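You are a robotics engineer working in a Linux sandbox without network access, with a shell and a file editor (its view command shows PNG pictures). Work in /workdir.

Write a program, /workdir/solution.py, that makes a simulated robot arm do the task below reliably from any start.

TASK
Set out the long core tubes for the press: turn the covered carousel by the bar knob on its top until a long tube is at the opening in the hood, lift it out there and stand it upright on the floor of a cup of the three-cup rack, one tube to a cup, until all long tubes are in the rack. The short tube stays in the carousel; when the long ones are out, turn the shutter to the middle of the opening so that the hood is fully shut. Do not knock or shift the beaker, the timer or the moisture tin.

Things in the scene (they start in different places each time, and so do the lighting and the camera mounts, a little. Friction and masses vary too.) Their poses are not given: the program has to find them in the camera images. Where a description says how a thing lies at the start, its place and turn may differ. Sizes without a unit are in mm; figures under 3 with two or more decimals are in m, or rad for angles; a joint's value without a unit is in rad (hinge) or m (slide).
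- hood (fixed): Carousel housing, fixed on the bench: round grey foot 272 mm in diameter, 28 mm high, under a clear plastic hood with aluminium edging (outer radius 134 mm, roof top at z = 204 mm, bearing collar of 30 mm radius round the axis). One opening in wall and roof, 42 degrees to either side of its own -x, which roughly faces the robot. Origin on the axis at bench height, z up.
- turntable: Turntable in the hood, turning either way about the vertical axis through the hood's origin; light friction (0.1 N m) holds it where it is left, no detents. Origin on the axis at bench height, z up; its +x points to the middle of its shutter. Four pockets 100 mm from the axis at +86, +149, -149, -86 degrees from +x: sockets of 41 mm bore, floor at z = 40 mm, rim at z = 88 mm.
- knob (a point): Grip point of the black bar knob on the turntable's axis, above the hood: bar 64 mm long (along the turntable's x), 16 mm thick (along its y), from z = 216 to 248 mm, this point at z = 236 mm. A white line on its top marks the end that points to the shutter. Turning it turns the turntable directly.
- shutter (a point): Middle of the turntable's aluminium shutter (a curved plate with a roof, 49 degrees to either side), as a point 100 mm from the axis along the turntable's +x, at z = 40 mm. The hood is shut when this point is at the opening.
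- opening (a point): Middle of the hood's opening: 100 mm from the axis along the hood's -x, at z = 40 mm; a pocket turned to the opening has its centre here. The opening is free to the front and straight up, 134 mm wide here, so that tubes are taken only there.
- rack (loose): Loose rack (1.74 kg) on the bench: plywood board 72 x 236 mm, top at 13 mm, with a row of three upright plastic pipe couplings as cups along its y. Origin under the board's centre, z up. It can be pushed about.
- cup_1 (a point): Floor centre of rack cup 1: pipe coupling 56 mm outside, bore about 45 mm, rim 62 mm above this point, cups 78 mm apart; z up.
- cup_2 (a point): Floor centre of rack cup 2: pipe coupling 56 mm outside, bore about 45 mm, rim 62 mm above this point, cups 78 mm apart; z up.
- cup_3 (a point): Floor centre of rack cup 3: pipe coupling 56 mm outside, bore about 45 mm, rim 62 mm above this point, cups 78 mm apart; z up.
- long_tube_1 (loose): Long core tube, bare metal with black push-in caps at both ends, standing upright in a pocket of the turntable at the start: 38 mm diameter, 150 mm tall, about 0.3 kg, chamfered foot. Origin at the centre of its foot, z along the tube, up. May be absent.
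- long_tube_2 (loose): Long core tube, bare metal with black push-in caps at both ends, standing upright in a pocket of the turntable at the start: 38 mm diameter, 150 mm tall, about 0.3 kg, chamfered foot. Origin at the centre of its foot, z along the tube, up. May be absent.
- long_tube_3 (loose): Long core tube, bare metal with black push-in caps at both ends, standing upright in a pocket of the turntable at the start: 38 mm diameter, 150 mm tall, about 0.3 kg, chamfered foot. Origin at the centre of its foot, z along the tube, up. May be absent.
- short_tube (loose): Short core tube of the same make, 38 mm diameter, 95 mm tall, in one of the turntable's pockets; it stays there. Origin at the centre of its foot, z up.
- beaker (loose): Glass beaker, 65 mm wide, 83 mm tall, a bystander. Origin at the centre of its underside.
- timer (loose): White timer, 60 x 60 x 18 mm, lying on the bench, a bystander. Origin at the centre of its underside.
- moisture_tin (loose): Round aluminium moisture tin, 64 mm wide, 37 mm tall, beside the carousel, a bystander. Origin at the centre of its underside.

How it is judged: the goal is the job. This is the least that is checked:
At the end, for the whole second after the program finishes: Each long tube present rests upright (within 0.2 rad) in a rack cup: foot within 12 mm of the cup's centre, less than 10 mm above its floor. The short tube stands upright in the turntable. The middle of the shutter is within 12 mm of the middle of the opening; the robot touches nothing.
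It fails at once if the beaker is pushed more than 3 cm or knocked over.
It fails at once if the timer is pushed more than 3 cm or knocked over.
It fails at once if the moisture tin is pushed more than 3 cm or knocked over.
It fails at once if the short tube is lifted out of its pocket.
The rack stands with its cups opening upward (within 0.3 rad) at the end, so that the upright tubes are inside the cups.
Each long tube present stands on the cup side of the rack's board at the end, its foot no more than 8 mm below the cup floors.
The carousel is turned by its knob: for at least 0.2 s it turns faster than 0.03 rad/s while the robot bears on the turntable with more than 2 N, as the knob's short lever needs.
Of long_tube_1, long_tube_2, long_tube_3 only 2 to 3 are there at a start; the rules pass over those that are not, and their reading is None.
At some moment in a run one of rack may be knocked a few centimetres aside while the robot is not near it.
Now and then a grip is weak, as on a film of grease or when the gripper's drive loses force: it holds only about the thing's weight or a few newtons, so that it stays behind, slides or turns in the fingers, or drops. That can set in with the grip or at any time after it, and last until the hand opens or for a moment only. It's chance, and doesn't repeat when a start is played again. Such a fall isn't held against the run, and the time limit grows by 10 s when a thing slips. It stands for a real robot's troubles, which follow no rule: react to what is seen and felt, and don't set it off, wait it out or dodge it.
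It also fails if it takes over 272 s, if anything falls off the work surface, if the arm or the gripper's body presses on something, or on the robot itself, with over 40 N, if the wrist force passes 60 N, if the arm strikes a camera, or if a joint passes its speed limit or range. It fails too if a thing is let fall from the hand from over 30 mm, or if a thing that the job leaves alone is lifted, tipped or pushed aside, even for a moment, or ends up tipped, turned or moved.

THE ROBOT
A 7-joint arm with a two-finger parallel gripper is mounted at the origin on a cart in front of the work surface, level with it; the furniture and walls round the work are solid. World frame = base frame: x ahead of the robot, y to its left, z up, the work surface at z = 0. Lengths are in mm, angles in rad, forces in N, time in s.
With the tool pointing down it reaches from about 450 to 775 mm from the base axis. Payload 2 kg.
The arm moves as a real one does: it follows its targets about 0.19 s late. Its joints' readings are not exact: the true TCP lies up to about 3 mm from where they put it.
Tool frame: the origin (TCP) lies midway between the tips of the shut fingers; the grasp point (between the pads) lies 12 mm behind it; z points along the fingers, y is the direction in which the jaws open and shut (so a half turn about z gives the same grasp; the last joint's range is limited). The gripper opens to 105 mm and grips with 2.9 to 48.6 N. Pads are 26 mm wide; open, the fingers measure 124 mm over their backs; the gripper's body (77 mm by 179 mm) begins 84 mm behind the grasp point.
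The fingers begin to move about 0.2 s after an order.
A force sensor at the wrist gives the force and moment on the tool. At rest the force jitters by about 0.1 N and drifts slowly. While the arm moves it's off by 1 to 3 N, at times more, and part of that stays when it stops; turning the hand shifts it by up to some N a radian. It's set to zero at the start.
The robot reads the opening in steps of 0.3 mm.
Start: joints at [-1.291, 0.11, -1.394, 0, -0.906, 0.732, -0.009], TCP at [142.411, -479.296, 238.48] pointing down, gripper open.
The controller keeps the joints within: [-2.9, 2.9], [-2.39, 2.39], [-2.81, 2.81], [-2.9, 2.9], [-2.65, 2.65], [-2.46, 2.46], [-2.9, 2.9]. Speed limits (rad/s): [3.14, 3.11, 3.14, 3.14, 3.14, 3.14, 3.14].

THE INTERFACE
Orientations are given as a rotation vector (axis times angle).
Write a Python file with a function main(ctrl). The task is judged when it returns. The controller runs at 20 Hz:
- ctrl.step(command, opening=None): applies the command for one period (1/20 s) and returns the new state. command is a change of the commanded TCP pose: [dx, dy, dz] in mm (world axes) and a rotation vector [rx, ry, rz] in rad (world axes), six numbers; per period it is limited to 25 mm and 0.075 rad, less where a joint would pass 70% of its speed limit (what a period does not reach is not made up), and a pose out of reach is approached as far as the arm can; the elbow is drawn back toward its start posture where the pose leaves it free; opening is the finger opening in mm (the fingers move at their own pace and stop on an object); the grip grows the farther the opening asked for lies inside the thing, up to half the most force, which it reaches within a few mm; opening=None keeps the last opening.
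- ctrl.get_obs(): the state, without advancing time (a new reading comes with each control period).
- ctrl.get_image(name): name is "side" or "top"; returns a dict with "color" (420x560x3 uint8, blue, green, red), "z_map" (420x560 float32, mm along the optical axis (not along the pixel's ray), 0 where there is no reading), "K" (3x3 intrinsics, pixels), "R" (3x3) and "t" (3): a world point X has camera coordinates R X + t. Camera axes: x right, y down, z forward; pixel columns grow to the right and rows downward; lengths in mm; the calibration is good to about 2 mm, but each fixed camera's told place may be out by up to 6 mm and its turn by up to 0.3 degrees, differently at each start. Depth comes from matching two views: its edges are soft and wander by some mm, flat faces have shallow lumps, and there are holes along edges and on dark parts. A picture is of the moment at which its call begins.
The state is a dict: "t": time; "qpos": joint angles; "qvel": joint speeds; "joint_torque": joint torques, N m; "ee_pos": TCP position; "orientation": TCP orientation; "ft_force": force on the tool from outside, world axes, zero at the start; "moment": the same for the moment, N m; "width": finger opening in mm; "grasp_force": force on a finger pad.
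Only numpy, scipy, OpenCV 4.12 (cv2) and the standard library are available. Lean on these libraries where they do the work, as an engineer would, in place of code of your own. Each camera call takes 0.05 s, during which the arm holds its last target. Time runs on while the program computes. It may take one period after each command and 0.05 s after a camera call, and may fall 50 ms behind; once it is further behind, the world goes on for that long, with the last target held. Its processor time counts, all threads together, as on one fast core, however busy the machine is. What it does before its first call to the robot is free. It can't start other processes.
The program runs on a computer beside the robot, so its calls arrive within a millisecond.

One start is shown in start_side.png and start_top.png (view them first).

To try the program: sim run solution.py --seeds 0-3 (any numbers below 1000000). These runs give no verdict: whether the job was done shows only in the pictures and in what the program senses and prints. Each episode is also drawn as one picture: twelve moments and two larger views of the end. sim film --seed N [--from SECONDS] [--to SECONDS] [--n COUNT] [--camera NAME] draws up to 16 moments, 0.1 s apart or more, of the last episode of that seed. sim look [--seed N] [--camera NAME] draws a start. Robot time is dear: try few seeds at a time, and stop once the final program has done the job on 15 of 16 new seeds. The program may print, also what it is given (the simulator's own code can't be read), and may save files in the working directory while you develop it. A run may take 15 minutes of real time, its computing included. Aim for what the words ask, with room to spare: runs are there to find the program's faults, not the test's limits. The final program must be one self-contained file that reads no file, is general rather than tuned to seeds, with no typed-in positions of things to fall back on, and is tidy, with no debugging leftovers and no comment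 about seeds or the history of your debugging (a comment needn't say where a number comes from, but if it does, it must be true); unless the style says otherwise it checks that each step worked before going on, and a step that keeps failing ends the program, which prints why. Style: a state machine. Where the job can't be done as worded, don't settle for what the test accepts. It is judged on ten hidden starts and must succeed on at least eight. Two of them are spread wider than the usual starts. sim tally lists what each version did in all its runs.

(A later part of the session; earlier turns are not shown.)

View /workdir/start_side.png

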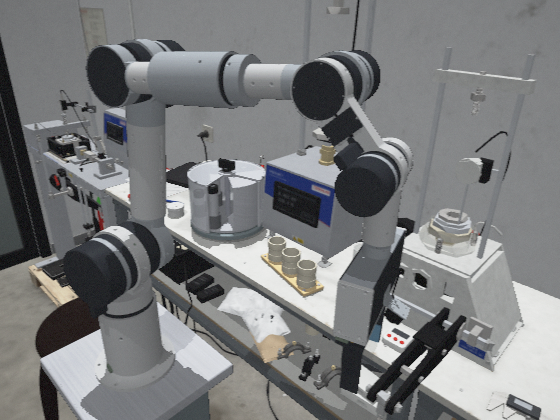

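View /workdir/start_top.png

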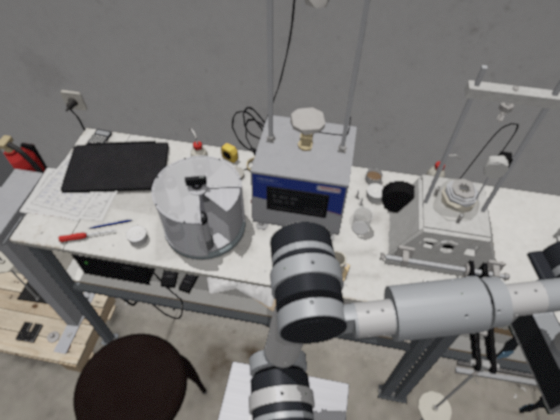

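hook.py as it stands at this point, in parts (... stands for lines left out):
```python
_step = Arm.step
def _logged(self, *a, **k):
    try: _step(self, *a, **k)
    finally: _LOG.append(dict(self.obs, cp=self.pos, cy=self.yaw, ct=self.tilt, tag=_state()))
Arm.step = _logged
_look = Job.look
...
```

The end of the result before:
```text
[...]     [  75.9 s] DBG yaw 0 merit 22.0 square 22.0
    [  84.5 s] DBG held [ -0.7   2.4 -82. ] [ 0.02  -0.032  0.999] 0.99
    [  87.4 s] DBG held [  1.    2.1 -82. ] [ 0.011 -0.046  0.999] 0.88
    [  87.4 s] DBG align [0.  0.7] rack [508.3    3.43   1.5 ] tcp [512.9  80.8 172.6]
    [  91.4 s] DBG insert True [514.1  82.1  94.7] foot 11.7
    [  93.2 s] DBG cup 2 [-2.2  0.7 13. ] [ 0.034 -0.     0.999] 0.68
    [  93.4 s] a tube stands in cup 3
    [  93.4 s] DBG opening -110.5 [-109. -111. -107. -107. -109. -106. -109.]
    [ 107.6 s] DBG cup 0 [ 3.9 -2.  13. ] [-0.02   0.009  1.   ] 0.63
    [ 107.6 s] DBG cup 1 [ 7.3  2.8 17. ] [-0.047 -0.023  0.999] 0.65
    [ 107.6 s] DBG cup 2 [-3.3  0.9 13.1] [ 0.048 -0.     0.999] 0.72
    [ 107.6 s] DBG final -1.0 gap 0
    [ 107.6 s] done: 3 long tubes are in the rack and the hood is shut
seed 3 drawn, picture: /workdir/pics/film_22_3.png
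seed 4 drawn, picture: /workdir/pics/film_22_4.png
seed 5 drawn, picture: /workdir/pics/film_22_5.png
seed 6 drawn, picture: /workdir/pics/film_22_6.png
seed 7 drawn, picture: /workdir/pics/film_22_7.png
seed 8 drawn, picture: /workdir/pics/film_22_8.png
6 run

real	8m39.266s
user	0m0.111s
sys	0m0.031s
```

```bash
cd /workdir; python3 lg.py r0a30 36.4 40.5 2; sim film --seed 5 --from 36 --to 41 --n 12
```

View /workdir/pics/film_22_5.png

```text
lift_out 36.43 [530.6 320.5 184. ] [530.4 320.3 184. ] -0.54 [ 0.2 -1.6 -3.5] [-0.13 -0.01 -0.06] 37.5 24.3
carry 36.63 [527.9 318.6 184. ] [530.4 320.3 184.4] -0.54 [-0.  -1.7 -4.2] [-0.11 -0.01 -0.08] 37.5 24.3
carry 36.73 [520.4 313.3 184. ] [530.1 320.1 186.3] -0.54 [ 0.5 -1.5 -3.2] [-0.08 -0.08 -0.07] 37.5 24.3
carry 36.83 [509.4 305.5 184. ] [526.5 317.8 187.6] -0.54 [ 0.3 -1.4 -4.1] [-0.08 -0.09 -0.07] 37.5 24.3
carry 36.93 [496.7 296.6 184. ] [517.7 311.5 186.6] -0.54 [ 0.6 -1.7 -3.1] [-0.13 -0.01 -0.07] 37.5 24.3
carry 37.03 [484.6 288.  184. ] [506.9 303.8 186.6] -0.54 [-0.1 -1.7 -2.9] [-0.12 -0.01 -0.07] 37.5 24.3
carry 37.13 [475.1 281.3 184. ] [495.4 295.6 187.1] -0.54 [-0.1 -2.2 -4.6] [-0.12  0.04 -0.07] 37.5 24.3
carry 37.23 [470.  277.7 184. ] [484.5 287.9 187.4] -0.55 [-1.1 -2.3 -2.6] [-0.15  0.05 -0.07] 37.5 24.3
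carry 37.33 [469.4 276.8 184. ] [476.4 282.2 187.6] -0.55 [-0.4 -1.7 -2.9] [-0.17  0.09 -0.08] 37.5 24.3
carry 37.43 [470.  273.9 183.9] [472.3 279.  186.8] -0.55 [-0.9 -2.2 -3.3] [-0.13  0.05 -0.06] 37.5 24.3
carry 37.53 [471.3 268.  183.7] [470.9 276.5 185.6] -0.55 [ 0.6 -1.3 -3. ] [-0.11  0.02 -0.07] 37.5 24.3
carry 37.63 [473.2 259.4 183.4] [471.  272.3 184.6] -0.55 [-0.5 -1.5 -3.4] [-0.09  0.02 -0.07] 37.5 24.3
carry 37.73 [475.6 248.1 183.1] [472.1 265.7 184.1] -0.54 [-0.8 -1.  -3.3] [-0.1   0.03 -0.06] 37.5 24.3
carry 37.83 [478.6 234.2 182.6] [474.  256.4 183.8] -0.53 [-1.  -1.5 -3.8] [-0.09  0.04 -0.06] 37.5 24.3
carry 37.93 [482.1 218.  182.1] [476.5 244.6 183.6] -0.52 [ 0.6 -0.  -4.1] [-0.07  0.01 -0.07] 37.5 24.3
carry 38.03 [486.1 199.8 181.5] [479.7 230.4 183.2] -0.51 [-1.1 -1.3 -4. ] [-0.06  0.01 -0.08] 37.5 24.3
carry 38.13 [490.4 179.7 180.9] [483.3 214.  182.7] -0.5 [-0.6 -2.4 -3.1] [-0.08  0.03 -0.05] 37.5 24.3
carry 38.23 [495.1 158.1 180.2] [487.3 195.6 182.1] -0.48 [-0.4 -2.4 -2.7] [-0.09  0.03 -0.06] 37.5 24.3
carry 38.33 [500.1 135.3 179.4] [491.7 175.5 181.5] -0.47 [ 3.  -2.  -5.2] [-0.09  0.02 -0.05] 37.5 24.3
carry 38.43 [505.2 111.6 178.7] [496.4 154.  180.8] -0.45 [ 0.2 -1.2 -3.5] [-0.1   0.04 -0.07] 37.5 24.3
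carry 38.53 [510.4  87.4 177.9] [501.4 131.3 180.1] -0.44 [-1.7 -3.7 -4.8] [-0.08  0.04 -0.05] 37.5 24.3
carry 38.63 [515.7  63.  177.1] [506.4 107.7 179.4] -0.42 [ 0.9 -2.  -3.7] [-0.11  0.04 -0.06] 37.5 24.3
carry 38.73 [521.   38.8 176.3] [511.1  83.6 179.3] -0.41 [-0.6 -2.2 -4.3] [-0.12 -0.   -0.05] 37.5 24.3
carry 38.83 [526.1  15.2 175.6] [514.4  59.2 178.8] -0.39 [-2.  -1.3 -3.2] [-0.1   0.01 -0.05] 37.5 24.3
carry 38.93 [531.1  -7.6 174.8] [517.4  35.3 176.8] -0.37 [-0.6 -2.7 -4.1] [-0.11  0.05 -0.04] 37.5 24.3
carry 39.03 [535.7 -29.2 174.1] [522.9  12.1 175.8] -0.35 [ 0.5 -1.6 -5.2] [-0.1   0.03 -0.06] 37.5 24.3
carry 39.13 [540.1 -49.3 173.5] [528.  -10.3 175.3] -0.34 [-1.6 -3.1 -1.5] [-0.12  0.05 -0.06] 37.5 24.3
carry 39.23 [544.  -67.6 172.9] [532.5 -31.4 174.6] -0.32 [-0.6 -0.3 -1.9] [-0.1   0.03 -0.06] 37.5 24.3
carry 39.33 [547.6 -83.7 172.4] [536.6 -51.  173.9] -0.3 [-1.8  0.  -1.6] [-0.07  0.07  0.01] 37.5 24.3
carry 39.43 [550.6 -97.6 171.9] [535.6 -67.9 173.6] -0.29 [-21.5   3.   11.4] [0.63 1.75 0.25] 37.5 24.3
carry 39.53 [539.7 -75.7 173.2] [535.6 -81.1 173.4] -0.27 [-11.5  -6.1   5.2] [-0.73  0.99 -0.17] 37.5 24.3
carry 39.63 [539.1 -72.5 173.2] [536.5 -82.7 173.6] -0.25 [-7.2  1.4  0.5] [0.19 0.61 0.07] 37.5 24.3
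carry 39.73 [537.8 -66.  173.2] [536.8 -81.1 173.5] -0.23 [-2.2 -2.1 -2.2] [-0.23  0.16 -0.06] 37.5 24.3
carry 39.83 [535.8 -56.4 173.2] [536.5 -75.2 173.5] -0.22 [-2.1 -2.1 -3.2] [-0.19  0.17 -0.07] 37.5 24.3
carry 39.93 [533.3 -43.8 173.2] [536.4 -66.  173.5] -0.2 [ 0.  -1.7 -2.3] [-0.12  0.01 -0.04] 37.5 24.3
carry 40.03 [530.3 -28.6 173.2] [535.4 -54.5 173.6] -0.18 [-1.1 -0.8 -2.9] [-0.1   0.03 -0.02] 37.5 24.3
carry 40.13 [526.8 -11.  173.2] [534.1 -40.7 173.9] -0.16 [ 1.4 -1.1 -4.1] [-0.12  0.04 -0.05] 37.5 24.3
carry 40.23 [522.9   8.7 173.2] [531.5 -24.8 174.1] -0.13 [-0.1 -1.4 -4.3] [-0.11  0.04 -0.05] 37.5 24.3
carry 40.33 [518.6  30.1 173.2] [527.7  -6.8 174.1] -0.1 [-0.8 -1.7 -4.3] [-0.12  0.03 -0.05] 37.5 24.3
carry 40.43 [514.1  52.8 173.2] [523.9  13.1 174.1] -0.06 [-1.2 -2.  -4.1] [-0.11  0.05 -0.03] 37.5 24.3
picture: /workdir/pics/part_1_5.png
```

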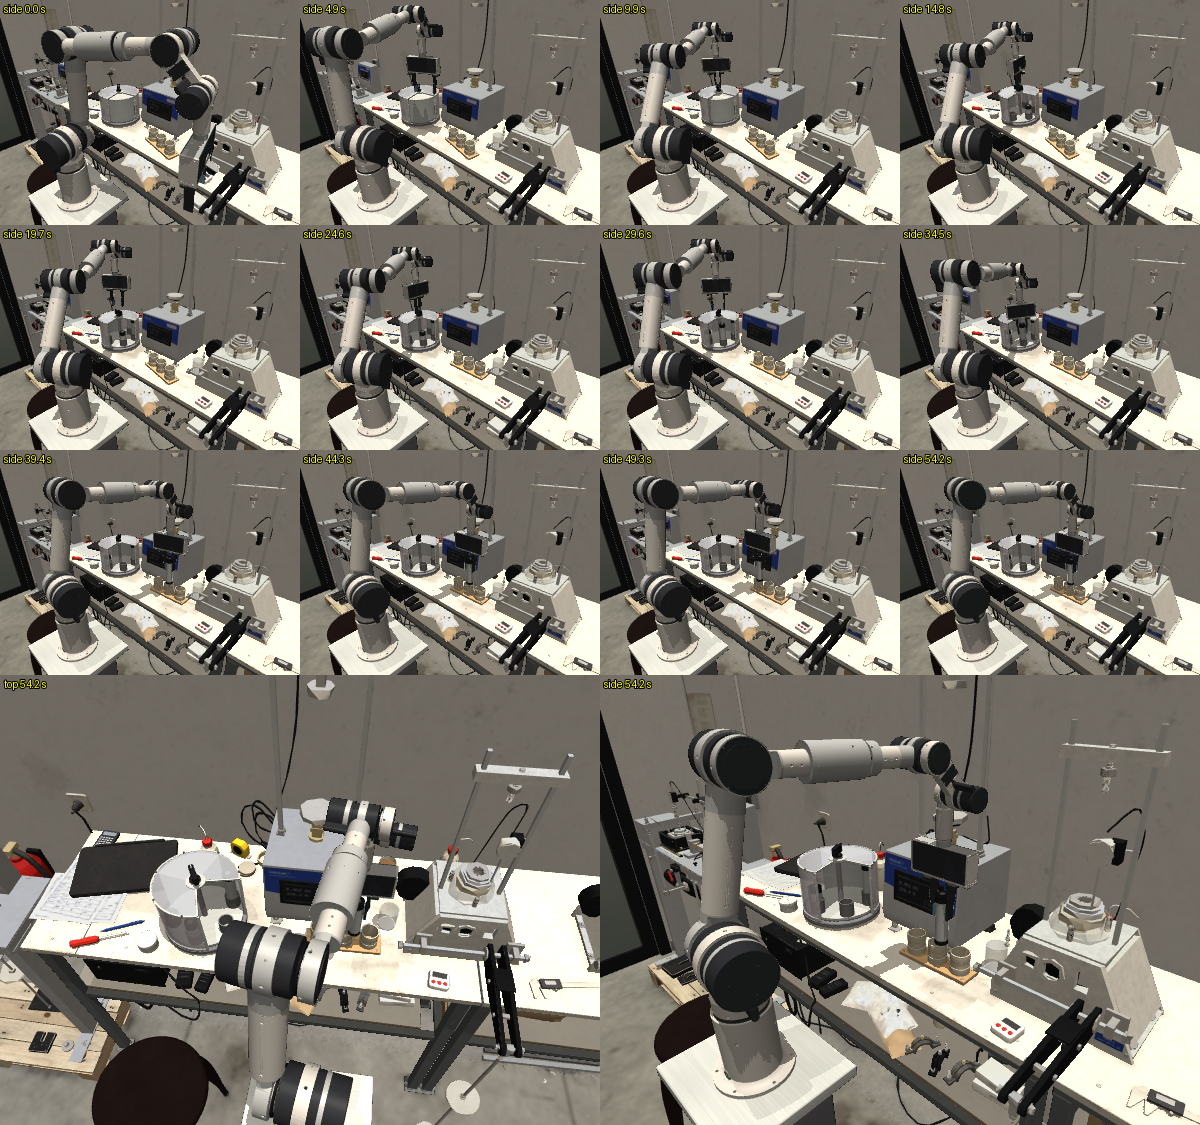

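```bash
cd /workdir; cp solution.py v1.py; python3 - <<'E'
s=open('solution.py').read()
def rep(a,b):
    global s
    assert s.count(a)==1,a
    s=s.replace(a,b)
def cut(a,b,new):
    global s
    i=s.index(a); j=s.index(b,i) if b else len(s)
    s=s[:i]+new+s[j:]
cut("# Gripper\n","Tube = namedtuple",'''# Gripper
PADS = np.array([0.0, 0.0, -12.0])  # grasp point in the tool frame
BODY_BACK = 96.0        # gripper body behind the TCP
SENSOR_BACK = 212.0     # force sensor behind the TCP
WRIST_RANGE = 2.6       # part of the last joint's range that is used
# Choices
HOLD = 94.0             # grasp point above a tube's foot: deep, so that a slide has room
HOLD_LYING = 128.0      # the same for a fallen tube, which has to swing upright
LEAN = -15 * DEG        # the hand leans toward the robot to keep its body off the press
TUBE_OPEN, TUBE_SHUT = 60.0, 28.0
KNOB_OPEN, KNOB_SHUT = 56.0, 8.0
TRAVEL_Z = 285.0        # TCP height of the empty hand
CARRY_Z, HOVER_Z = CUP_RIM + 48, CUP_RIM + 10  # foot heights of a held tube
MAX_FAILURES = 5
# Perception
REGION = (320.0, 900.0, -450.0, 700.0)  # x and y bounds of the searched part of the bench
CELL = 3.0
SEEN_TUBE_R = 20.5      # soft depth edges make a tube look thicker
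END_BIAS = 4.0          # and, seen from above, higher

''')
rep('''Tube = namedtuple("Tube", "foot axis seen")
''','''Tube = namedtuple("Tube", "foot axis seen", defaults=[1.0])  # seen: share confirmed by the camera
''')
cut("def tool_frame","def wrist_angle",'''def tool_frame(angles):
    """The downward tool with its x along yaw, rolled about that x, tilted about the jaw axis."""
    yaw, roll, tilt = angles
    return Rotation.from_euler("ZXY", [yaw, math.pi + roll, tilt])


def hand(yaw, roll=0.0, tilt=0.0):
    return np.array([yaw, roll, tilt])


def grasp_on(tube, height, angles):
    """TCP that puts the pads on a tube at `height` from its foot."""
    return tube.foot + height * tube.axis - tool_frame(angles).apply(PADS)


''')
cut("def clearance","# ------------------------------------------------------------------ perception",'''def clearance(obstacles, pos, angles, opening=None):
    """Least gap between the obstacle points and the gripper; with `opening`, its fingers too."""
    boxes = [((0, 0, -BODY_BACK - 45), (39, 90, 45)), ((0, 0, -BODY_BACK - 160), (45, 45, 70))]
    if opening is not None:
        boxes += [((0, side * (opening / 2 + 6), -BODY_BACK / 2), (13, 6, BODY_BACK / 2))
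                  for side in (-1, 1)]
    local = (obstacles - pos) @ tool_frame(angles).as_matrix()
    gaps = np.min([(abs(local - mid) - half).max(1) for mid, half in boxes], 0)
    return np.partition(np.r_[gaps, np.full(3, np.inf)], 2)[2]  # two stray points are ignored


''')
rep("(along > 16) & (along < TUBE_LENGTH - 16)","(along > 10) & (along < TUBE_LENGTH - 20)")
cut("def pocket_content","# ------------------------------------------------------------------ motion",'''def stands_at(view, place, low, high):
    """Whether something as thick as a tube stands at `place` between two heights."""
    return (radius(view.between(low, high), place) < TUBE_R + 10).sum() > high - low


def pocket_content(view, place):
    """'long', 'short' or 'empty' for the pocket at `place`; None if no pocket is there."""
    if not stands_at(view, place, 55, POCKET_RIM - 3):
        return None
    if stands_at(view, place, 150, 185):
        return "long"
    return "short" if stands_at(view, place, 100, 130) else "empty"


def cup_has_tube(view, place):
    top = CUP_FLOOR + TUBE_LENGTH
    return stands_at(view, place, top - 45, top - 5) and not stands_at(view, place, top + 12, top + 32)


def find_stray_tube(views, points):
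    """The tube that best explains `points`, with its foot at the right end; None if none does."""
    points = points[points[:, 2] < 230]
    grid = cv2.dilate(plan_grid(points), np.ones((3, 3))).astype(np.uint8)
    labels = cv2.connectedComponents(grid)[1][tuple(grid_cells(points).T)]
    if len(points) < 100 or np.bincount(labels).max() < 100:
        return None
    points = points[labels == np.bincount(labels).argmax()]
    middle = points.mean(0)
    axis = np.linalg.eigh(np.cov(points.T))[1][:, 2]
    axis *= 1 if axis[2] >= 0 else -1
    inward = normalised(np.mean([normalised(middle - view.eye) for view in views], 0))
    foot = middle + 0.7 * TUBE_R * inward - axis * TUBE_LENGTH / 2
    foot, axis = fit_cylinder(points, foot, axis, 0.2)
    view, tube = max(((view, slide_to_ends(view, foot, axis)) for view in views),
                     key=lambda pair: pair[1].seen)
    if tube.seen < 0.4:
        return None
    if axis[2] < 0.8 and sum(cap_contrast(view, tube) for view in views) < 0:
        return Tube(tube.foot + TUBE_LENGTH * axis, -axis, tube.seen)
    return tube


def cap_contrast(view, tube):
    """Positive if the end taken for the top is the darker one: its black cap is the longer."""
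    s = np.arange(5.0, 32.0)
    front = normalised(np.cross(np.cross(tube.axis, view.eye - tube.foot), tube.axis))
    line = tube.foot + TUBE_R * front + np.array([s, TUBE_LENGTH - s])[..., None] * tube.axis
    in_sight = (abs(view.beyond(line)) < 12).mean(1).min()
    foot, top = view.sample(view.grey, line, cv2.INTER_LINEAR).mean(1)
    return in_sight * (foot - top) / (foot + top + 1)


''')
cut("def plan_grid","def ring_cover",'''def grid_cells(points):
    return ((points[:, :2] - REGION[::2]) / CELL).astype(int)


def plan_grid(points):
    """Occupancy of the bench as seen from above."""
    shape = [int((REGION[i + 1] - REGION[i]) / CELL) + 1 for i in (0, 2)]
    grid = np.zeros(shape, np.float32)
    grid[tuple(grid_cells(points).T)] = 1
    return grid


''')
cut("class Arm:",None,'''class Arm:
    """Keeps the commanded pose (pos, angles) and moves it smoothly under force guards."""

    def __init__(self, ctrl):
        self.ctrl = ctrl
        self.obs = ctrl.get_obs()
        self.pos = self.tcp.copy()
        self.angles = hand(bearing(self.pos) + math.pi)
        self.angles[0] = self.true_yaw
        self.holding = False
        self.zero = self.wrench

    @property
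    def tcp(self):
        return np.asarray(self.obs["ee_pos"], float)

    @property
    def frame(self):
        return Rotation.from_rotvec(self.obs["orientation"])

    @property
    def yaw(self):
        return self.angles[0]

    @property
    def true_yaw(self):
        jaws = bearing(self.frame.as_matrix()[:, 1])
        return self.yaw + wrap(jaws + math.pi / 2 - self.yaw)

    @property
    def width(self):
        return self.obs["width"]

    @property
    def wrench(self):
        return np.r_[self.obs["ft_force"], self.obs["moment"]]

    def tare(self):
        readings = []
        for _ in range(4):
            self.step()
            readings.append(self.wrench)
        self.zero = np.mean(readings, 0)

    def load(self, point=PADS):
        """Force since the tare on a tool point; its level part from the moment, which drifts less."""
        _, _, fz, mx, my, _ = self.wrench - self.zero
        rx, ry, rz = self.frame.apply(point + SENSOR_BACK * UP) / 1000
        return np.array([(my + rx * fz) / rz, (ry * fz - mx) / rz, fz])

    def step(self, pos=None, angles=None, opening=None):
        pos = self.pos if pos is None else np.array(pos, float)
        angles = self.angles if angles is None else np.array(angles, float)
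        turn = (tool_frame(angles) * tool_frame(self.angles).inv()).as_rotvec()
        self.obs = self.ctrl.step(np.r_[pos - self.pos, turn], opening)
        self.pos, self.angles = pos, angles
        if self.holding and self.width < 2 * TUBE_R - 5:
            self.holding = False
            self.halt()
            raise StepFailed("the tube slipped out of the fingers", "recover")

    def wait(self, seconds):
        for _ in range(round(seconds / PERIOD)):
            self.step()

    def halt(self):
        """Take the target back to where the tool is."""
        place = self.tcp
        n = math.ceil(np.linalg.norm(place - self.pos) / 20 + 1e-6)
        for left in range(n, 0, -1):
            self.step(self.pos + (place - self.pos) / left)

    def follow(self, path, length, angles, speed, limit, settle):
        """Run along path(0..1), turning to `angles`; a push of over `limit` stops it."""
        first = self.angles
        turn = np.zeros(3) if angles is None else angles - first
        seconds = max(math.pi / 2 * max(length / speed, np.linalg.norm(turn) / 1.25),
                      math.sqrt(length / 150), 0.2)
        n = math.ceil(seconds / PERIOD)
        before = self.wrench[:3]
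        for i in range(1, n + 1 + (7 if settle else 0)):
            s = 0.5 - 0.5 * math.cos(math.pi * min(i / n, 1))
            self.step(path(s), first + s * turn)
            force = self.wrench[:3]
            if min(np.linalg.norm(force - before), np.linalg.norm(force)) > limit:
                self.halt()
                raise StepFailed("the tool met something on its way")
        if settle and np.linalg.norm(self.tcp - self.pos) > 10:
            self.pos = self.tcp.copy()
            raise StepFailed("the arm did not reach its target")

    def move(self, pos, angles=None, speed=250.0, limit=15.0, settle=True, via=None):
        """Straight move, or a curve that bends toward `via`."""
        a, c = self.pos, np.asarray(pos, float)
        b = (a + c) / 2 if via is None else via
        self.follow(lambda s: (1 - s) ** 2 * a + 2 * s * (1 - s) * b + s * s * c,
                    np.linalg.norm(b - a) + np.linalg.norm(c - b), angles, speed, limit, settle)

    def swing(self, azimuth):
        """Turn about the base, keeping the reach and the height."""
        reach, start, z = np.hypot(*self.pos[:2]), bearing(self.pos), self.pos[2]
        self.follow(lambda s: at(reach * unit(start + s * (azimuth - start)), z),
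                    reach * abs(azimuth - start), hand(azimuth + math.pi), 380.0, 15.0, False)

    def rise(self, z, **options):
        if self.pos[2] < z - 1:
            self.move(at(self.pos, z), **options)

    def open(self, width):
        """Open the fingers, easing off any load first so that the hand does not spring."""
        self.holding = False
        self.halt()
        for _ in range(40):
            self.step(opening=width)
            if self.width > width - 2:
                return
        raise StepFailed("the fingers did not open")

    def give(self, gain):
        """One period's step of a compliant target toward the load on the pads."""
        load = self.load()
        return (gain * (load - load.clip(-1, 1) * [0.3, 0.3, 1])).clip(-0.5, 0.5)

    def grip(self, size, shut):
        """Close slowly on a thing `size` thick, giving way to it; True if it is gripped."""
        self.tare()
        opening = min(self.width, size + 20)
        while opening > shut:
            opening -= 1.0
            self.step(self.pos + self.give(0.035) * [1, 1, 0], opening=opening)
        self.wait(0.25)
        return abs(self.width - size) < 2.5

    def loosen(self, force):
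        """Ease the grip to about `force`."""
        opening = self.width - 2.0
        for _ in range(50):
            opening += np.clip(0.008 * (self.obs["grasp_force"] - force), -0.05, 0.08)
            self.step(opening=opening)

    def lower(self, z, speed, point):
        """Go down to height z, giving way sideways; True if the tool point came to rest."""
        pushes = 0
        for _ in range(round(((self.pos[2] - z) / speed + 0.25) / PERIOD)):
            load = self.load(point)
            pushes = pushes + 1 if load[2] > 4.5 else 0
            if pushes >= 2 or load[2] > 9:
                self.halt()
                return True
            aside = (0.06 * (load[:2] - load[:2].clip(-0.5, 0.5))).clip(-0.4, 0.4)
            self.step(at(self.pos[:2] + aside, max(z, self.pos[2] - speed * PERIOD)))
        return False

    def feel_way_in(self, point):
        """Lean on a chamfer and follow its sideways push; True once the tool sinks past it."""
        start = self.tcp
        for _ in range(50):
            load = self.load(point)
            aside = (0.15 * load[:2]).clip(-0.25, 0.25) * (radius(self.pos, start) < 6)
            self.step(self.pos + at(aside, np.clip(0.08 * (load[2] - 7), -0.5, 0.5)))
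            if self.tcp[2] < start[2] - 6:
                return True
        self.halt()
        return False


# ------------------------------------------------------------------ the job

class Job:
    """Each state is a method that returns the name of the next state or raises StepFailed."""

    # Where a failed state goes on, unless the failure says otherwise; by default it is repeated.
    FALLBACK = {"next_pocket": "resurvey", "shut_hood": "resurvey", "pick": "recover",
                "lift_out": "put_back", "pick_fallen": "recover", "insert": "align"}

    def __init__(self, ctrl):
        self.ctrl, self.arm = ctrl, Arm(ctrl)
        self.failures = Counter()   # per state, since the last tube was placed
        self.fix = {}               # per camera: correction of its told pose
        self.seen_axis = {}         # per camera: where it sees the carousel's axis
        self.axis = None            # carousel axis
        self.opening = None         # bearing of the opening from the axis
        self.sightings = []         # measurements of that bearing with the hood open
        self.shutter = None         # bearing of the turntable's +x
        self.knob_yaw = None        # tool yaw minus shutter bearing while the knob is held
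        self.stops = None           # turntable angles from the opening that are left to inspect
        self.obstacles = None       # points on the tall things round the carousel
        self.before = None          # both views before the current tube was taken
        self.rack = None
        self.filled = set()         # indices of the cups that hold a tube
        self.cup = None             # index of the cup being filled
        self.source = None          # the tube to pick up
        self.clutter = None         # points round a stray tube
        self.grasp = None           # the held tube in the tool frame

    def run(self):
        state, pause = "survey", 0.0
        while state != "done":
            try:
                self.arm.wait(pause)
                state, pause = getattr(self, state)(), 0.0
            except StepFailed as failure:
                self.say(f"{state}: {failure}")
                self.failures[state] += 1
                if self.failures[state] >= MAX_FAILURES:
                    self.say(f"giving up, because '{state}' keeps failing: {failure}")
                    return
                state, pause = failure.resume or self.FALLBACK.get(state, state), 0.3
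        self.say(f"done: {len(self.filled)} long tubes are in the rack and the hood is shut")

    def say(self, text):
        print(f"[{self.ctrl.get_obs()['t']:6.1f} s] {text}")

    def look(self, camera, count=3):
        frames = [self.ctrl.get_image(camera) for _ in range(count)]
        if camera not in self.fix:
            self.fix[camera] = level(View(frames, (np.eye(3), np.zeros(3))))
        return View(frames, self.fix[camera])

    @property
    def pocket(self):
        return self.axis + POCKET_R * unit(self.opening)

    @property
    def gate(self):
        """A place in front of the opening, on the robot's side, where a tube is out of the hood."""
        way = self.opening + np.clip(wrap(bearing(-self.axis) - self.opening), -25 * DEG, 25 * DEG)
        return self.pocket + 80 * unit(way)

    def in_hood(self, place):
        return radius(place, self.axis) < HOOD_R + TUBE_R

    def things_near(self, place):
        """Points on what the gripper has to keep clear of round `place`."""
        shut = ANGLES[abs(wrap(ANGLES - self.opening)) >= OPENING_HALF - DEG][::2]
        roof = [at(self.axis + r * unit(a), ROOF_Z) for a in shut for r in np.linspace(30, HOOD_R, 10)]
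        bar = [at(self.axis + s * unit(self.shutter), z)
               for s in np.linspace(-BAR_HALF - 5, BAR_HALF + 5, 16) for z in (225, BAR_TOP)]
        things = np.vstack([self.obstacles, roof, bar])
        return things[radius(things, place) < 230]

    def travel(self, xy, angles, z=TRAVEL_Z):
        """Take the empty hand to above `xy`, by way of the gate if it enters or leaves the hood."""
        self.arm.rise(z - 20, settle=False)
        via = at(self.gate, z) if self.in_hood(self.arm.pos) != self.in_hood(xy) else None
        self.arm.move(at(xy, z), angles, speed=300.0, settle=False, via=via)
        self.arm.wait(0.25)

    def stand_back(self):
        """Go where the arm hides the carousel from neither camera."""
        azimuth = bearing(self.axis) - 40 * DEG
        self.travel(490 * unit(azimuth), hand(azimuth + math.pi))

    # ---- finding the scene

    def survey(self):
        views = {camera: self.look(camera, 6) for camera in ("top", "side")}
        rough, openings = locate_hood(views["top"]), []
        for camera, view in views.items():
            centre = fit_hood(view, rough)
            centre = fit_hood(view, centre, find_opening(roof_drop(view, centre)))
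            openings.append(find_opening(roof_drop(view, centre)))
            self.seen_axis[camera] = centre
        if abs(wrap(openings[0] - openings[1])) > 15 * DEG:
            raise StepFailed("the cameras disagree about the opening")
        self.axis = np.mean(list(self.seen_axis.values()), 0)
        self.opening = openings[0] + wrap(openings[1] - openings[0]) / 2
        self.shutter = find_turntable(views["top"], self.seen_axis["top"], self.opening)
        points = np.vstack([view.xyz[view.solid()] + at(self.axis - self.seen_axis[camera], 0)
                            for camera, view in views.items()])
        self.obstacles = points[(points[:, 2] > 100) & ~self.in_hood(points)][::2]
        way = 1 if wrap(self.shutter - self.opening) >= 0 else -1
        self.stops = [way * a for a in sorted(p % (2 * math.pi) for p in POCKETS)]
        self.say(f"carousel at {self.axis.round()}, opening at {self.opening / DEG:.0f} deg, "
                 f"shutter {wrap(self.shutter - self.opening) / DEG:.0f} deg from it")
        return "leave_start"

    def leave_start(self):
        self.arm.rise(TRAVEL_Z, settle=False)
        self.arm.swing(bearing(self.axis) - 12 * DEG)
        return "next_pocket"

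    def resurvey(self):
        """Measure the turntable's angle afresh."""
        self.leave_knob()
        self.stand_back()
        self.shutter = find_turntable(self.look("top", 6), self.seen_axis["top"], self.opening)
        return "next_pocket"

    def adopt_axis(self, axis):
        """Take the axis as felt at the knob, and correct the cameras by it."""
        for camera, (turn, shift) in self.fix.items():
            self.fix[camera] = turn, shift + at(axis - self.seen_axis[camera], 0)
            self.seen_axis[camera] = axis
        self.obstacles = self.obstacles + at(axis - self.axis, 0)
        self.axis = axis

    def sight_opening(self, view):
        """Note the opening's bearing from a view of the open hood, unless the arm is in the way."""
        drop = roof_drop(view, self.axis)
        around = abs(wrap(ANGLES - self.opening)) < OPENING_HALF + 15 * DEG
        change = wrap(find_opening(drop) - self.opening)
        if (drop[around] < -20).mean() < 0.02 and abs(change) < 12 * DEG:
            self.sightings.append(self.opening + change)

    # ---- the knob

    def take_knob(self, turn):
        """Grip the bar such that the last joint has the most room in the sense of `turn`."""
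        arm = self.arm
        yaw = nearest_yaw(self.axis, self.shutter, np.sign(turn) * (WRIST_RANGE - math.pi / 2))
        arm.step(opening=KNOB_OPEN)
        self.travel(self.axis, hand(yaw))
        arm.move(at(self.axis, KNOB_Z + PADS[2] + 2), speed=70.0, limit=10.0)
        self.knob_yaw = yaw - self.shutter
        if not arm.grip(BAR_THICK, KNOB_SHUT):
            raise StepFailed("the knob is not square in the fingers")

    def leave_knob(self):
        if self.knob_yaw is not None:
            self.arm.open(KNOB_OPEN)
            self.knob_yaw = None
            self.arm.rise(BAR_TOP + 17, settle=False)

    def stroke(self, turn):
        """Turn the held knob; False if it resisted or pried the fingers open.

        The hand circles the axis if it holds the bar off its middle. That circle is fitted
        during the turn (places as complex numbers), leads the target, and gives the axis in
        the robot's own readings.
        """
        arm = self.arm
        yaw0, start, eased = arm.yaw, arm.pos.copy(), np.zeros(3)
        n = math.ceil(max(abs(turn) / 0.5, 1.0) / PERIOD)
        phases, places = np.zeros(0, complex), np.zeros(0, complex)
        for i in range(1, n + 9):
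            phases = np.append(phases, np.exp(1j * arm.true_yaw))
            places = np.append(places, complex(*arm.tcp[:2]))
            spread = phases - phases.mean()
            crank = np.vdot(spread, places) / (np.vdot(spread, spread).real + 0.1)
            yaw = yaw0 + turn * (0.5 - 0.5 * math.cos(math.pi * min(i / n, 1)))
            orbit = crank * (np.exp(1j * yaw) - np.exp(1j * yaw0))
            eased += arm.give(0.025)
            arm.step(start + eased + [orbit.real, orbit.imag, 0], hand(yaw))
            self.shutter = arm.true_yaw - self.knob_yaw
            if arm.width > BAR_THICK + 3 or np.linalg.norm(arm.load()) > 35:
                for _ in range(3):
                    arm.step(angles=hand(arm.yaw + np.clip(arm.true_yaw - arm.yaw, -0.07, 0.07)))
                return False
        centres = places - crank * phases
        if abs(turn) > 20 * DEG and centres.std() < 0.6:
            self.adopt_axis(np.array([centres.mean().real, centres.mean().imag]))
        return True

    def turn_to(self, angle):
        """Bring the shutter to `angle` from the opening; the knob stays gripped."""
        arm = self.arm
        for _ in range(5):
            turn = wrap(self.opening + angle - self.shutter)
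            if self.knob_yaw is not None and abs(turn) < 1 * DEG:
                return
            if abs(wrist_angle(self.axis, arm.yaw + turn)) > WRIST_RANGE:
                self.leave_knob()
            if self.knob_yaw is None:
                self.take_knob(turn)
            wrist = wrist_angle(self.axis, arm.yaw)
            if not self.stroke(np.clip(turn, wrist - WRIST_RANGE, wrist + WRIST_RANGE)):
                self.say("the knob did not follow the hand; gripping it again")
                self.leave_knob()
        raise StepFailed("the turntable did not reach its angle")

    def next_pocket(self):
        if not self.stops or len(self.filled) == MOST_LONG_TUBES:
            return "shut_hood"
        self.turn_to(self.stops[0])
        view = self.look("side")
        content = pocket_content(view, self.pocket)
        if content is None:
            raise StepFailed("no pocket came to the opening")
        self.say(f"pocket at {self.stops[0] / DEG:.0f} deg: {content}")
        self.sight_opening(view)
        if content != "long":
            self.stops.pop(0)
            return "next_pocket"
        self.source = Tube(at(self.pocket, POCKET_FLOOR), UP)
        seen = fit_tube(view, self.source.foot, UP, view.between(POCKET_RIM + 6, 200), 50.0)
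        if radius(seen.foot, self.pocket) > 10:
            raise StepFailed("the tube is not in the middle of the opening")
        self.before = [view, self.look("top")]
        self.leave_knob()
        return "pick"

    # ---- the tubes

    def pick(self):
        """Grip the upright source tube, leaning toward the robot as far as there is room."""
        arm, tube = self.arm, self.source
        things = self.things_near(tube.foot)
        places = [tube]
        if self.in_hood(tube.foot):
            places.append(Tube(at(self.gate, POCKET_RIM), UP))
            ideal = nearest_yaw(tube.foot, self.opening)
        else:
            things = np.vstack([things, self.clutter])
            ideal = bearing(tube.foot) + math.pi

        def merit(angles):
            room = min(clearance(things, grasp_on(t, HOLD, angles), angles, TUBE_OPEN) for t in places)
            return min(room, 20.0) - 4 * abs(angles[0] - ideal)

        angles = max((hand(ideal + a * DEG, 0, LEAN) for a in range(-60, 61, 10)), key=merit)
        self.say(f"DBG pick yaw {(angles[0] - ideal) / DEG:.0f} merit {merit(angles):.1f} axis {self.axis.round(1)}")
        self.grip_tube(tube, HOLD, angles, TUBE_OPEN)
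        return "lift_out"

    def grip_tube(self, tube, height, angles, opening):
        arm = self.arm
        pos = grasp_on(tube, height, angles)
        arm.step(opening=opening)
        self.travel(pos, angles, BAR_TOP + 22)
        arm.move(pos + 80 * UP, limit=10.0, settle=False)
        arm.move(pos, speed=70.0, limit=9.0)
        if not arm.grip(2 * TUBE_R, TUBE_SHUT):
            raise StepFailed("the tube is not between the fingers")
        arm.holding = True
        axis = arm.frame.inv().apply(tube.axis) * [1, 0, 1]
        self.grasp = Tube(PADS - height * normalised(axis), normalised(axis))

    @property
    def held(self):
        """The held tube in the world."""
        frame = self.arm.frame
        return Tube(self.arm.tcp + frame.apply(self.grasp.foot), frame.apply(self.grasp.axis))

    def upright_pose(self, foot, yaw):
        """Hand pose that holds the tube upright with its foot at `foot`."""
        angles = hand(yaw, 0, math.atan2(self.grasp.axis[0], -self.grasp.axis[2]))
        return foot - tool_frame(angles).apply(self.grasp.foot), angles

    def track_tube(self, view, trust=0.4):
        """Update the tube's place in the hand; True if it has plainly slid or turned.

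        A difference within the camera's error is taken over only by the share `trust`.
        """
        arm, expected = self.arm, self.held
        to_tool = arm.frame.inv()
        local = to_tool.apply(view.points - arm.tcp)
        points = view.points[(local[:, 2] > 6) | (abs(local[:, 0]) > 19) | (abs(local[:, 1]) < 12)]
        guess = slide_to_ends(view, expected.foot, expected.axis)
        if guess.seen < 0.75:
            pads = arm.tcp + arm.frame.apply(PADS)
            axes = arm.frame.apply([(math.sin(a), 0, -math.cos(a)) for a in np.arange(-88, 89, 4) * DEG])
            guess = max([guess] + [slide_to_ends(view, pads - HOLD * axis, axis) for axis in axes],
                        key=lambda tube: tube.seen)
        tube = fit_tube(view, guess.foot, guess.axis, points)
        axis = normalised(to_tool.apply(tube.axis) * [1, 0, 1])
        turned = np.linalg.norm(axis - self.grasp.axis) > 0.09
        if not turned:
            axis = self.grasp.axis
            tube = fit_tube(view, guess.foot, expected.axis, points, 50.0)
        if tube.seen < 0.3:
            raise StepFailed("the held tube is not seen")
        change = to_tool.apply(tube.foot - expected.foot)
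        moved = turned or np.linalg.norm(change) > 9
        self.say(f"DBG held {(tube.foot - expected.foot).round(1)} seen {guess.seen:.2f} {tube.seen:.2f} beta {math.atan2(axis[0], -axis[2]) / DEG:.0f} grip {arm.obs['grasp_force']:.0f}")
        self.grasp = Tube(self.grasp.foot + change * (1.0 if moved else trust), axis)
        return moved

    def lift_out(self):
        arm = self.arm
        arm.move(arm.pos + (POCKET_RIM + 14 - self.source.foot[2]) * UP, speed=110.0)
        view = self.look("side", 2)
        if self.track_tube(view, 0.2) or arm.obs["grasp_force"] < 10:
            raise StepFailed("the grip on the tube is weak")
        return "carry"

    def put_back(self):
        """Set the tube down where it was taken."""
        arm = self.arm
        arm.tare()
        arm.lower(grasp_on(self.source, HOLD, arm.angles)[2], 30.0, self.grasp.foot)
        return "recover"

    def cup_yaw(self, cup):
        """The yaw at which the hand has most room at a cup, leaning toward the robot if it can."""
        neighbours = [at(place, z) for place in cups_of(self.rack)[list(self.filled)]
                      for z in np.linspace(CUP_RIM, CUP_FLOOR + TUBE_LENGTH, 12)]
        things = np.vstack([self.things_near(cup), *neighbours])

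        def merit(yaw):
            pos, angles = self.upright_pose(at(cup, CUP_FLOOR), yaw)
            room = min(clearance(things, pos + dz * UP, angles) for dz in (0, 60))
            return min(room, 15.0) - 4 * abs(yaw - math.pi)

        yaws = math.pi + np.arange(-140, 141, 10) * DEG
        yaw = max(yaws[abs(wrist_angle(cup, yaws)) < WRIST_RANGE], key=merit)
        self.say(f"DBG cup yaw {(yaw - math.pi) / DEG:.0f} merit {merit(yaw):.1f}")
        return yaw

    def take_tube_to(self, cup, yaw):
        """Carry the tube to above a cup, passing high if placed tubes are in the way."""
        start, z, via = self.held.foot, CARRY_Z, None
        bend = self.gate if self.in_hood(start) else start[:2]
        line = np.linspace(bend, cup, 30)
        if any(radius(line, place).min() < 62 for place in cups_of(self.rack)[list(self.filled)]):
            z = CUP_FLOOR + TUBE_LENGTH + 25
            self.arm.rise(self.arm.pos[2] + z - start[2])
        if self.in_hood(start):
            via = self.upright_pose(at(self.pocket + 1.6 * (bend - self.pocket), z), self.arm.yaw)[0]
        self.arm.move(*self.upright_pose(at(cup, z), yaw), speed=330.0, via=via)

    def carry(self):
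        """To the empty cup farthest from the carousel, so as to pass over no tube."""
        self.rack = find_rack(self.look("side", 2), self.rack)
        cups = cups_of(self.rack)
        self.cup = max(set(range(3)) - self.filled, key=lambda i: radius(cups[i], self.axis))
        self.take_tube_to(cups[self.cup], self.cup_yaw(cups[self.cup]))
        return "align"

    def align(self):
        """Bring the foot to just above the cup, seeing both in the same picture."""
        arm = self.arm
        misses = self.failures["insert"]
        for _ in range(4):
            view = self.look("side", 4)
            moved = self.track_tube(view, 0.8 if misses else 0.4)
            self.rack = find_rack(view, self.rack)
            cup = cups_of(self.rack)[self.cup]
            self.say(f"DBG align {(cup - self.held.foot[:2]).round(1)} rack {self.rack.round(2)} tcp {arm.tcp.round(1)}")
            if self.held.foot[2] < CUP_RIM + 3:
                arm.rise(arm.pos[2] + CARRY_Z - self.held.foot[2], speed=100.0)
            elif moved or radius(self.held.foot, cup) > 12:
                self.take_tube_to(cup, self.cup_yaw(cup))
            else:
                if misses > 1:  # the camera errs most along its line of sight
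                    cup = cup + 4 * (-1) ** misses * unit(bearing(cup - view.eye[:2]))
                arm.move(*self.upright_pose(at(cup, HOVER_Z), arm.yaw), speed=120.0)
                return "insert"
        raise StepFailed("the tube does not come to rest over the cup")

    def insert(self):
        arm, foot = self.arm, self.grasp.foot
        above = arm.tcp[2] - self.held.foot[2]
        arm.tare()
        on_rim = arm.lower(CUP_RIM - 12 + above, 20.0, foot)
        if on_rim: self.say(f"DBG rim {self.held.foot.round(1)}")
        if not on_rim or arm.feel_way_in(foot):
            if not arm.lower(CUP_FLOOR + 12 + above, 45.0, foot):
                arm.lower(CUP_FLOOR - 10 + above, 14.0, foot)
        self.say(f"DBG insert {self.held.foot.round(1)}")
        if self.held.foot[2] > CUP_FLOOR + 10:
            self.track_tube(self.look("side"), 0.0)  # it may have slid down in the fingers
        if self.held.foot[2] > CUP_FLOOR + 10:
            arm.rise(arm.pos[2] + CARRY_Z - self.held.foot[2], speed=100.0)
            raise StepFailed("the tube stopped short of the cup's floor")
        return "release"

    def release(self):
        self.arm.open(TUBE_OPEN)
        self.arm.rise(CUP_FLOOR + TUBE_LENGTH + 55)
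        view = self.look("side")
        self.rack = find_rack(view, self.rack)
        if not cup_has_tube(view, cups_of(self.rack)[self.cup]):
            raise StepFailed("the tube does not stand in its cup", "recover")
        self.sight_opening(self.look("top"))
        return self.placed(self.cup)

    def placed(self, cup):
        self.say(f"a tube stands in cup {cup + 1}")
        self.filled.add(cup)
        self.stops.pop(0)
        self.failures.clear()
        return "next_pocket"

    # ---- a tube that got away

    def recover(self):
        """Let go, step aside and find the tube: in its pocket, in a cup or somewhere else."""
        arm = self.arm
        arm.open(TUBE_OPEN)
        self.travel(self.axis, hand(nearest_yaw(self.axis, arm.yaw)))
        views = [self.look("side", 4), self.look("top", 4)]
        if pocket_content(views[0], self.pocket) == "long":
            tube = fit_tube(views[0], at(self.pocket, POCKET_FLOOR), UP,
                            views[0].between(POCKET_RIM + 6, 230), 50.0)
            if radius(tube.foot, self.pocket) < 10 and tube.foot[2] < POCKET_FLOOR + 20:
                self.source = Tube(at(self.pocket, POCKET_FLOOR), UP)
                return "pick"
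        for view in views:
            try:
                self.rack = find_rack(view, self.rack)
                break
            except StepFailed:
                continue  # the tube may be lying across it
        if self.rack is not None:
            for index in set(range(3)) - self.filled:
                if cup_has_tube(views[0], cups_of(self.rack)[index]):
                    return self.placed(index)
        tube = find_stray_tube(views, self.new_points(views))
        if tube is None:
            raise StepFailed("the tube is nowhere to be seen")
        self.say(f"the tube is at {tube.foot.round()}, {math.acos(tube.axis[2]) / DEG:.0f} deg from upright")
        points = np.vstack([view.xyz[view.solid()] for view in views])
        points = points[(radius(points, tube.foot + tube.axis * TUBE_LENGTH / 2) < 220)
                        & (points[:, 2] > 8) & (points[:, 2] < ROOF_Z)]
        along = ((points - tube.foot) @ tube.axis).clip(0, TUBE_LENGTH)
        self.clutter = points[np.linalg.norm(points - tube.foot - along[:, None] * tube.axis, axis=1) > 28]
        self.source = tube
        if tube.axis[2] > math.cos(12 * DEG):
            return "pick"
        return "pick_fallen"

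    def new_points(self, views):
        """What stands in front of the earlier views and is neither the rack nor a tube in it."""
        points = np.vstack([view.xyz[view.solid() & (view.depth < old.depth - 10)]
                            for view, old in zip(views, self.before)]).astype(float)
        keep = points[:, 2] > 17
        for index, cup in enumerate([] if self.rack is None else cups_of(self.rack)):
            top = np.inf if index in self.filled else CUP_RIM + 5
            keep &= (radius(points, cup) > CUP_R + 5) | (points[:, 2] > top)
        return points[keep]

    def pick_fallen(self):
        """Grip a lying or leaning tube near its top and let it swing upright about the pads."""
        arm, tube = self.arm, self.source
        things = np.vstack([self.things_near(tube.foot + HOLD_LYING * tube.axis), self.clutter])
        opening = 2 * TUBE_R + 16
        yaw = nearest_yaw(tube.foot, bearing(tube.axis))
        away = bearing(tube.foot) + math.pi + wrap(bearing(tube.axis) - bearing(tube.foot))
        if abs(wrist_angle(tube.foot, away)) < WRIST_RANGE - 0.4:
            yaw = away  # what is left of the slant then leans the hand toward the robot
        toward_top = -math.cos(yaw - bearing(tube.axis))

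        def raised(angles):
            """The tube as if lifted by what keeps the fingertips off the bench."""
            tips = tool_frame(angles).apply([(x, y, 0) for x in (-13, 13)
                                             for y in (-opening / 2 - 8, opening / 2 + 8)])
            lowest = grasp_on(tube, HOLD_LYING, angles)[2] + tips[:, 2].min()
            return tube._replace(foot=tube.foot + max(3.0 - lowest, 0.0) * UP)

        def room(angles):
            pos = grasp_on(raised(angles), HOLD_LYING, angles)
            return min(clearance(things, pos + dz * UP, angles, opening) for dz in (0, 60))

        options = [hand(yaw, roll * DEG, toward_top * tilt * DEG)
                   for roll in (0, -12, 12, -24, 24) for tilt in (25, 0, -20)]
        angles = max(options, key=lambda a: min(room(a), 10.0) - 8 * abs(a[1]) + 6 * toward_top * a[2])
        self.say(f"DBG fallen {(angles / DEG).round()} room {room(angles):.1f}")
        if room(angles) < -4:
            raise StepFailed("there is no room for the hand at the fallen tube")
        self.grip_tube(raised(angles), HOLD_LYING, angles, opening)
        arm.move(arm.pos + 12 * UP, speed=60.0)
        arm.loosen(4.5)
        self.say(f"DBG loose {arm.obs['grasp_force']:.1f}")
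        start = arm.pos
        pads = HOLD_LYING * tube.axis
        swing = math.acos(tube.axis[2]) * normalised(np.cross(tube.axis, UP))
        arm.follow(lambda s: start + Rotation.from_rotvec(s * swing).apply(pads) - pads + 20 * s * UP,
                   HOLD_LYING * np.linalg.norm(swing), hand(yaw, 0, angles[2]), 70.0, 15.0, True)
        arm.step(opening=TUBE_SHUT)
        arm.wait(0.5)
        self.grasp = Tube(PADS + HOLD_LYING * UP, -UP)
        return "straighten"

    def straighten(self):
        """Lift the recovered tube clear and tilt the hand by what it still slants."""
        arm = self.arm
        arm.rise(CARRY_Z + HOLD_LYING + PADS[2], speed=120.0)
        for _ in range(3):
            self.track_tube(self.look("side", 4), 0.8)
            if self.held.axis[2] > math.cos(2 * DEG):
                return "carry"
            pads = arm.pos + arm.frame.apply(PADS)
            pos, angles = self.upright_pose(at(pads, CARRY_Z), arm.yaw)
            if abs(angles[2]) > 50 * DEG:
                break
            arm.move(pos, angles)
        raise StepFailed("the tube did not come upright")

    # ---- the end

    def shut_hood(self):
        self.say(f"DBG opening {self.opening / DEG:.1f} {np.round(np.array(self.sightings) / DEG, 1)}")
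        if self.sightings:
            self.opening = np.mean(self.sightings)
        self.turn_to(0.0)
        self.leave_knob()
        return "check"

    def check(self):
        self.stand_back()
        top, side = self.look("top", 4), self.look("side")
        seen = find_turntable(top, self.axis, self.opening)
        self.say(f"DBG final {wrap(seen - self.opening) / DEG:.1f}")
        if roof_gap(roof_drop(top, self.axis)).sum() > 1 or abs(wrap(seen - self.opening)) > 15 * DEG:
            self.shutter = seen
            raise StepFailed("the hood is not shut", "shut_hood")
        self.rack = find_rack(side, self.rack)
        standing = sum(cup_has_tube(side, cup) for cup in cups_of(self.rack))
        if standing < max(len(self.filled), FEWEST_LONG_TUBES):
            raise StepFailed(f"only {standing} tubes are seen in the rack")
        return "done"


def main(ctrl):
    Job(ctrl).run()
''')
rep("TUBE_R, TUBE_LENGTH, MOST_LONG_TUBES = 19.0, 150.0, 3","TUBE_R, TUBE_LENGTH = 19.0, 150.0\nFEWEST_LONG_TUBES, MOST_LONG_TUBES = 2, 3")
open('solution.py','w').write(s)
h=open('hook.py').read().replace("cy=self.yaw, ct=self.tilt","ca=self.angles")
open('hook.py','w').write(h)
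E
cat > drop.py <<'E'

# ---- forced topple of the first tube
_carry = Job.carry
def _c(self):
    if not hasattr(self, 'dropped'):
        self.dropped = True; arm = self.arm
        self.rack = find_rack(self.look("side", 2), self.rack)
        arm.move(*self.upright_pose(at(self.gate, 105), arm.yaw))
        arm.move(*self.upright_pose(at(SPOT, 100), YAW))
        p, a = self.upright_pose(at(SPOT, 12), YAW)
        a[2] += TILT
        arm.move(at(SPOT, 12) - tool_frame(a).apply(self.grasp.foot), a)
        arm.open(70); arm.wait(1.5)
        raise StepFailed('forced drop', 'recover')
    return _carry(self)
Job.carry = _c
E
(cat solution.py hook.py drop.py; echo "SPOT=(470,215);YAW=math.pi+1.3;TILT=-25*DEG") > dev.py; time sim run dev.py --seeds 5
```

```text
seed 5: ran (141.32 s, 1.37 s of it while the program computed)
  peaks (forces smoothed over 0.04 s; joint_speed as a share of its limit): {'wrist_N': 8.78, 'joint_speed': 0.49}
  printed:
    LOG data/r9761
    [   1.0 s] carousel at [580. 409.], opening at -118 deg, shutter -12 deg from it
    [  13.4 s] pocket at -86 deg: empty
    [  16.2 s] pocket at -149 deg: short
    [  27.9 s] pocket at -211 deg: long
    [  29.1 s] DBG pick yaw 0 merit 17.1 axis [578.3 408.3]
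    [  36.4 s] DBG held [0.5 0.8 0. ] seen 0.97 0.96 beta -15 grip 24
    [  41.9 s] carry: forced drop
    [  45.4 s] the tube is at [468. 198.  16.], 90 deg from upright
    [  45.5 s] DBG fallen [252.   0. -25.] room 26.5
    [  56.0 s] DBG loose 1.4
    [  61.3 s] pick_fallen: the tube slipped out of the fingers
    [  65.0 s] the tube is at [470. 193.  17.], 90 deg from upright
    [  65.1 s] DBG fallen [251.   0. -25.] room 29.5
    [  75.6 s] DBG loose 1.3
    [  80.9 s] pick_fallen: the tube slipped out of the fingers
    [  84.6 s] the tube is at [471. 185.  17.], 90 deg from upright
    [  84.7 s] DBG fallen [249.   0. -25.] room 32.9
    [  95.2 s] DBG loose 1.4
    [ 100.5 s] pick_fallen: the tube slipped out of the fingers
    [ 104.2 s] the tube is at [472. 179.  17.], 91 deg from upright
    [ 104.3 s] DBG fallen [248.   0. -25.] room 36.7
    [ 114.9 s] DBG loose 1.7
    [ 120.1 s] pick_fallen: the tube slipped out of the fingers
    [ 123.8 s] the tube is at [474. 175.  17.], 90 deg from upright
    [ 123.9 s] DBG fallen [246.   0. -25.] room 39.1
    [ 134.5 s] DBG loose 1.7
    [ 139.7 s] pick_fallen: the tube slipped out of the fingers
    [ 139.7 s] giving up, because 'pick_fallen' keeps failing: the tube slipped out of the fingers
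seed 5 drawn, picture: /workdir/pics/film_23_5.png
1 run

real	8m29.296s
user	0m0.050s
sys	0m0.043s
```

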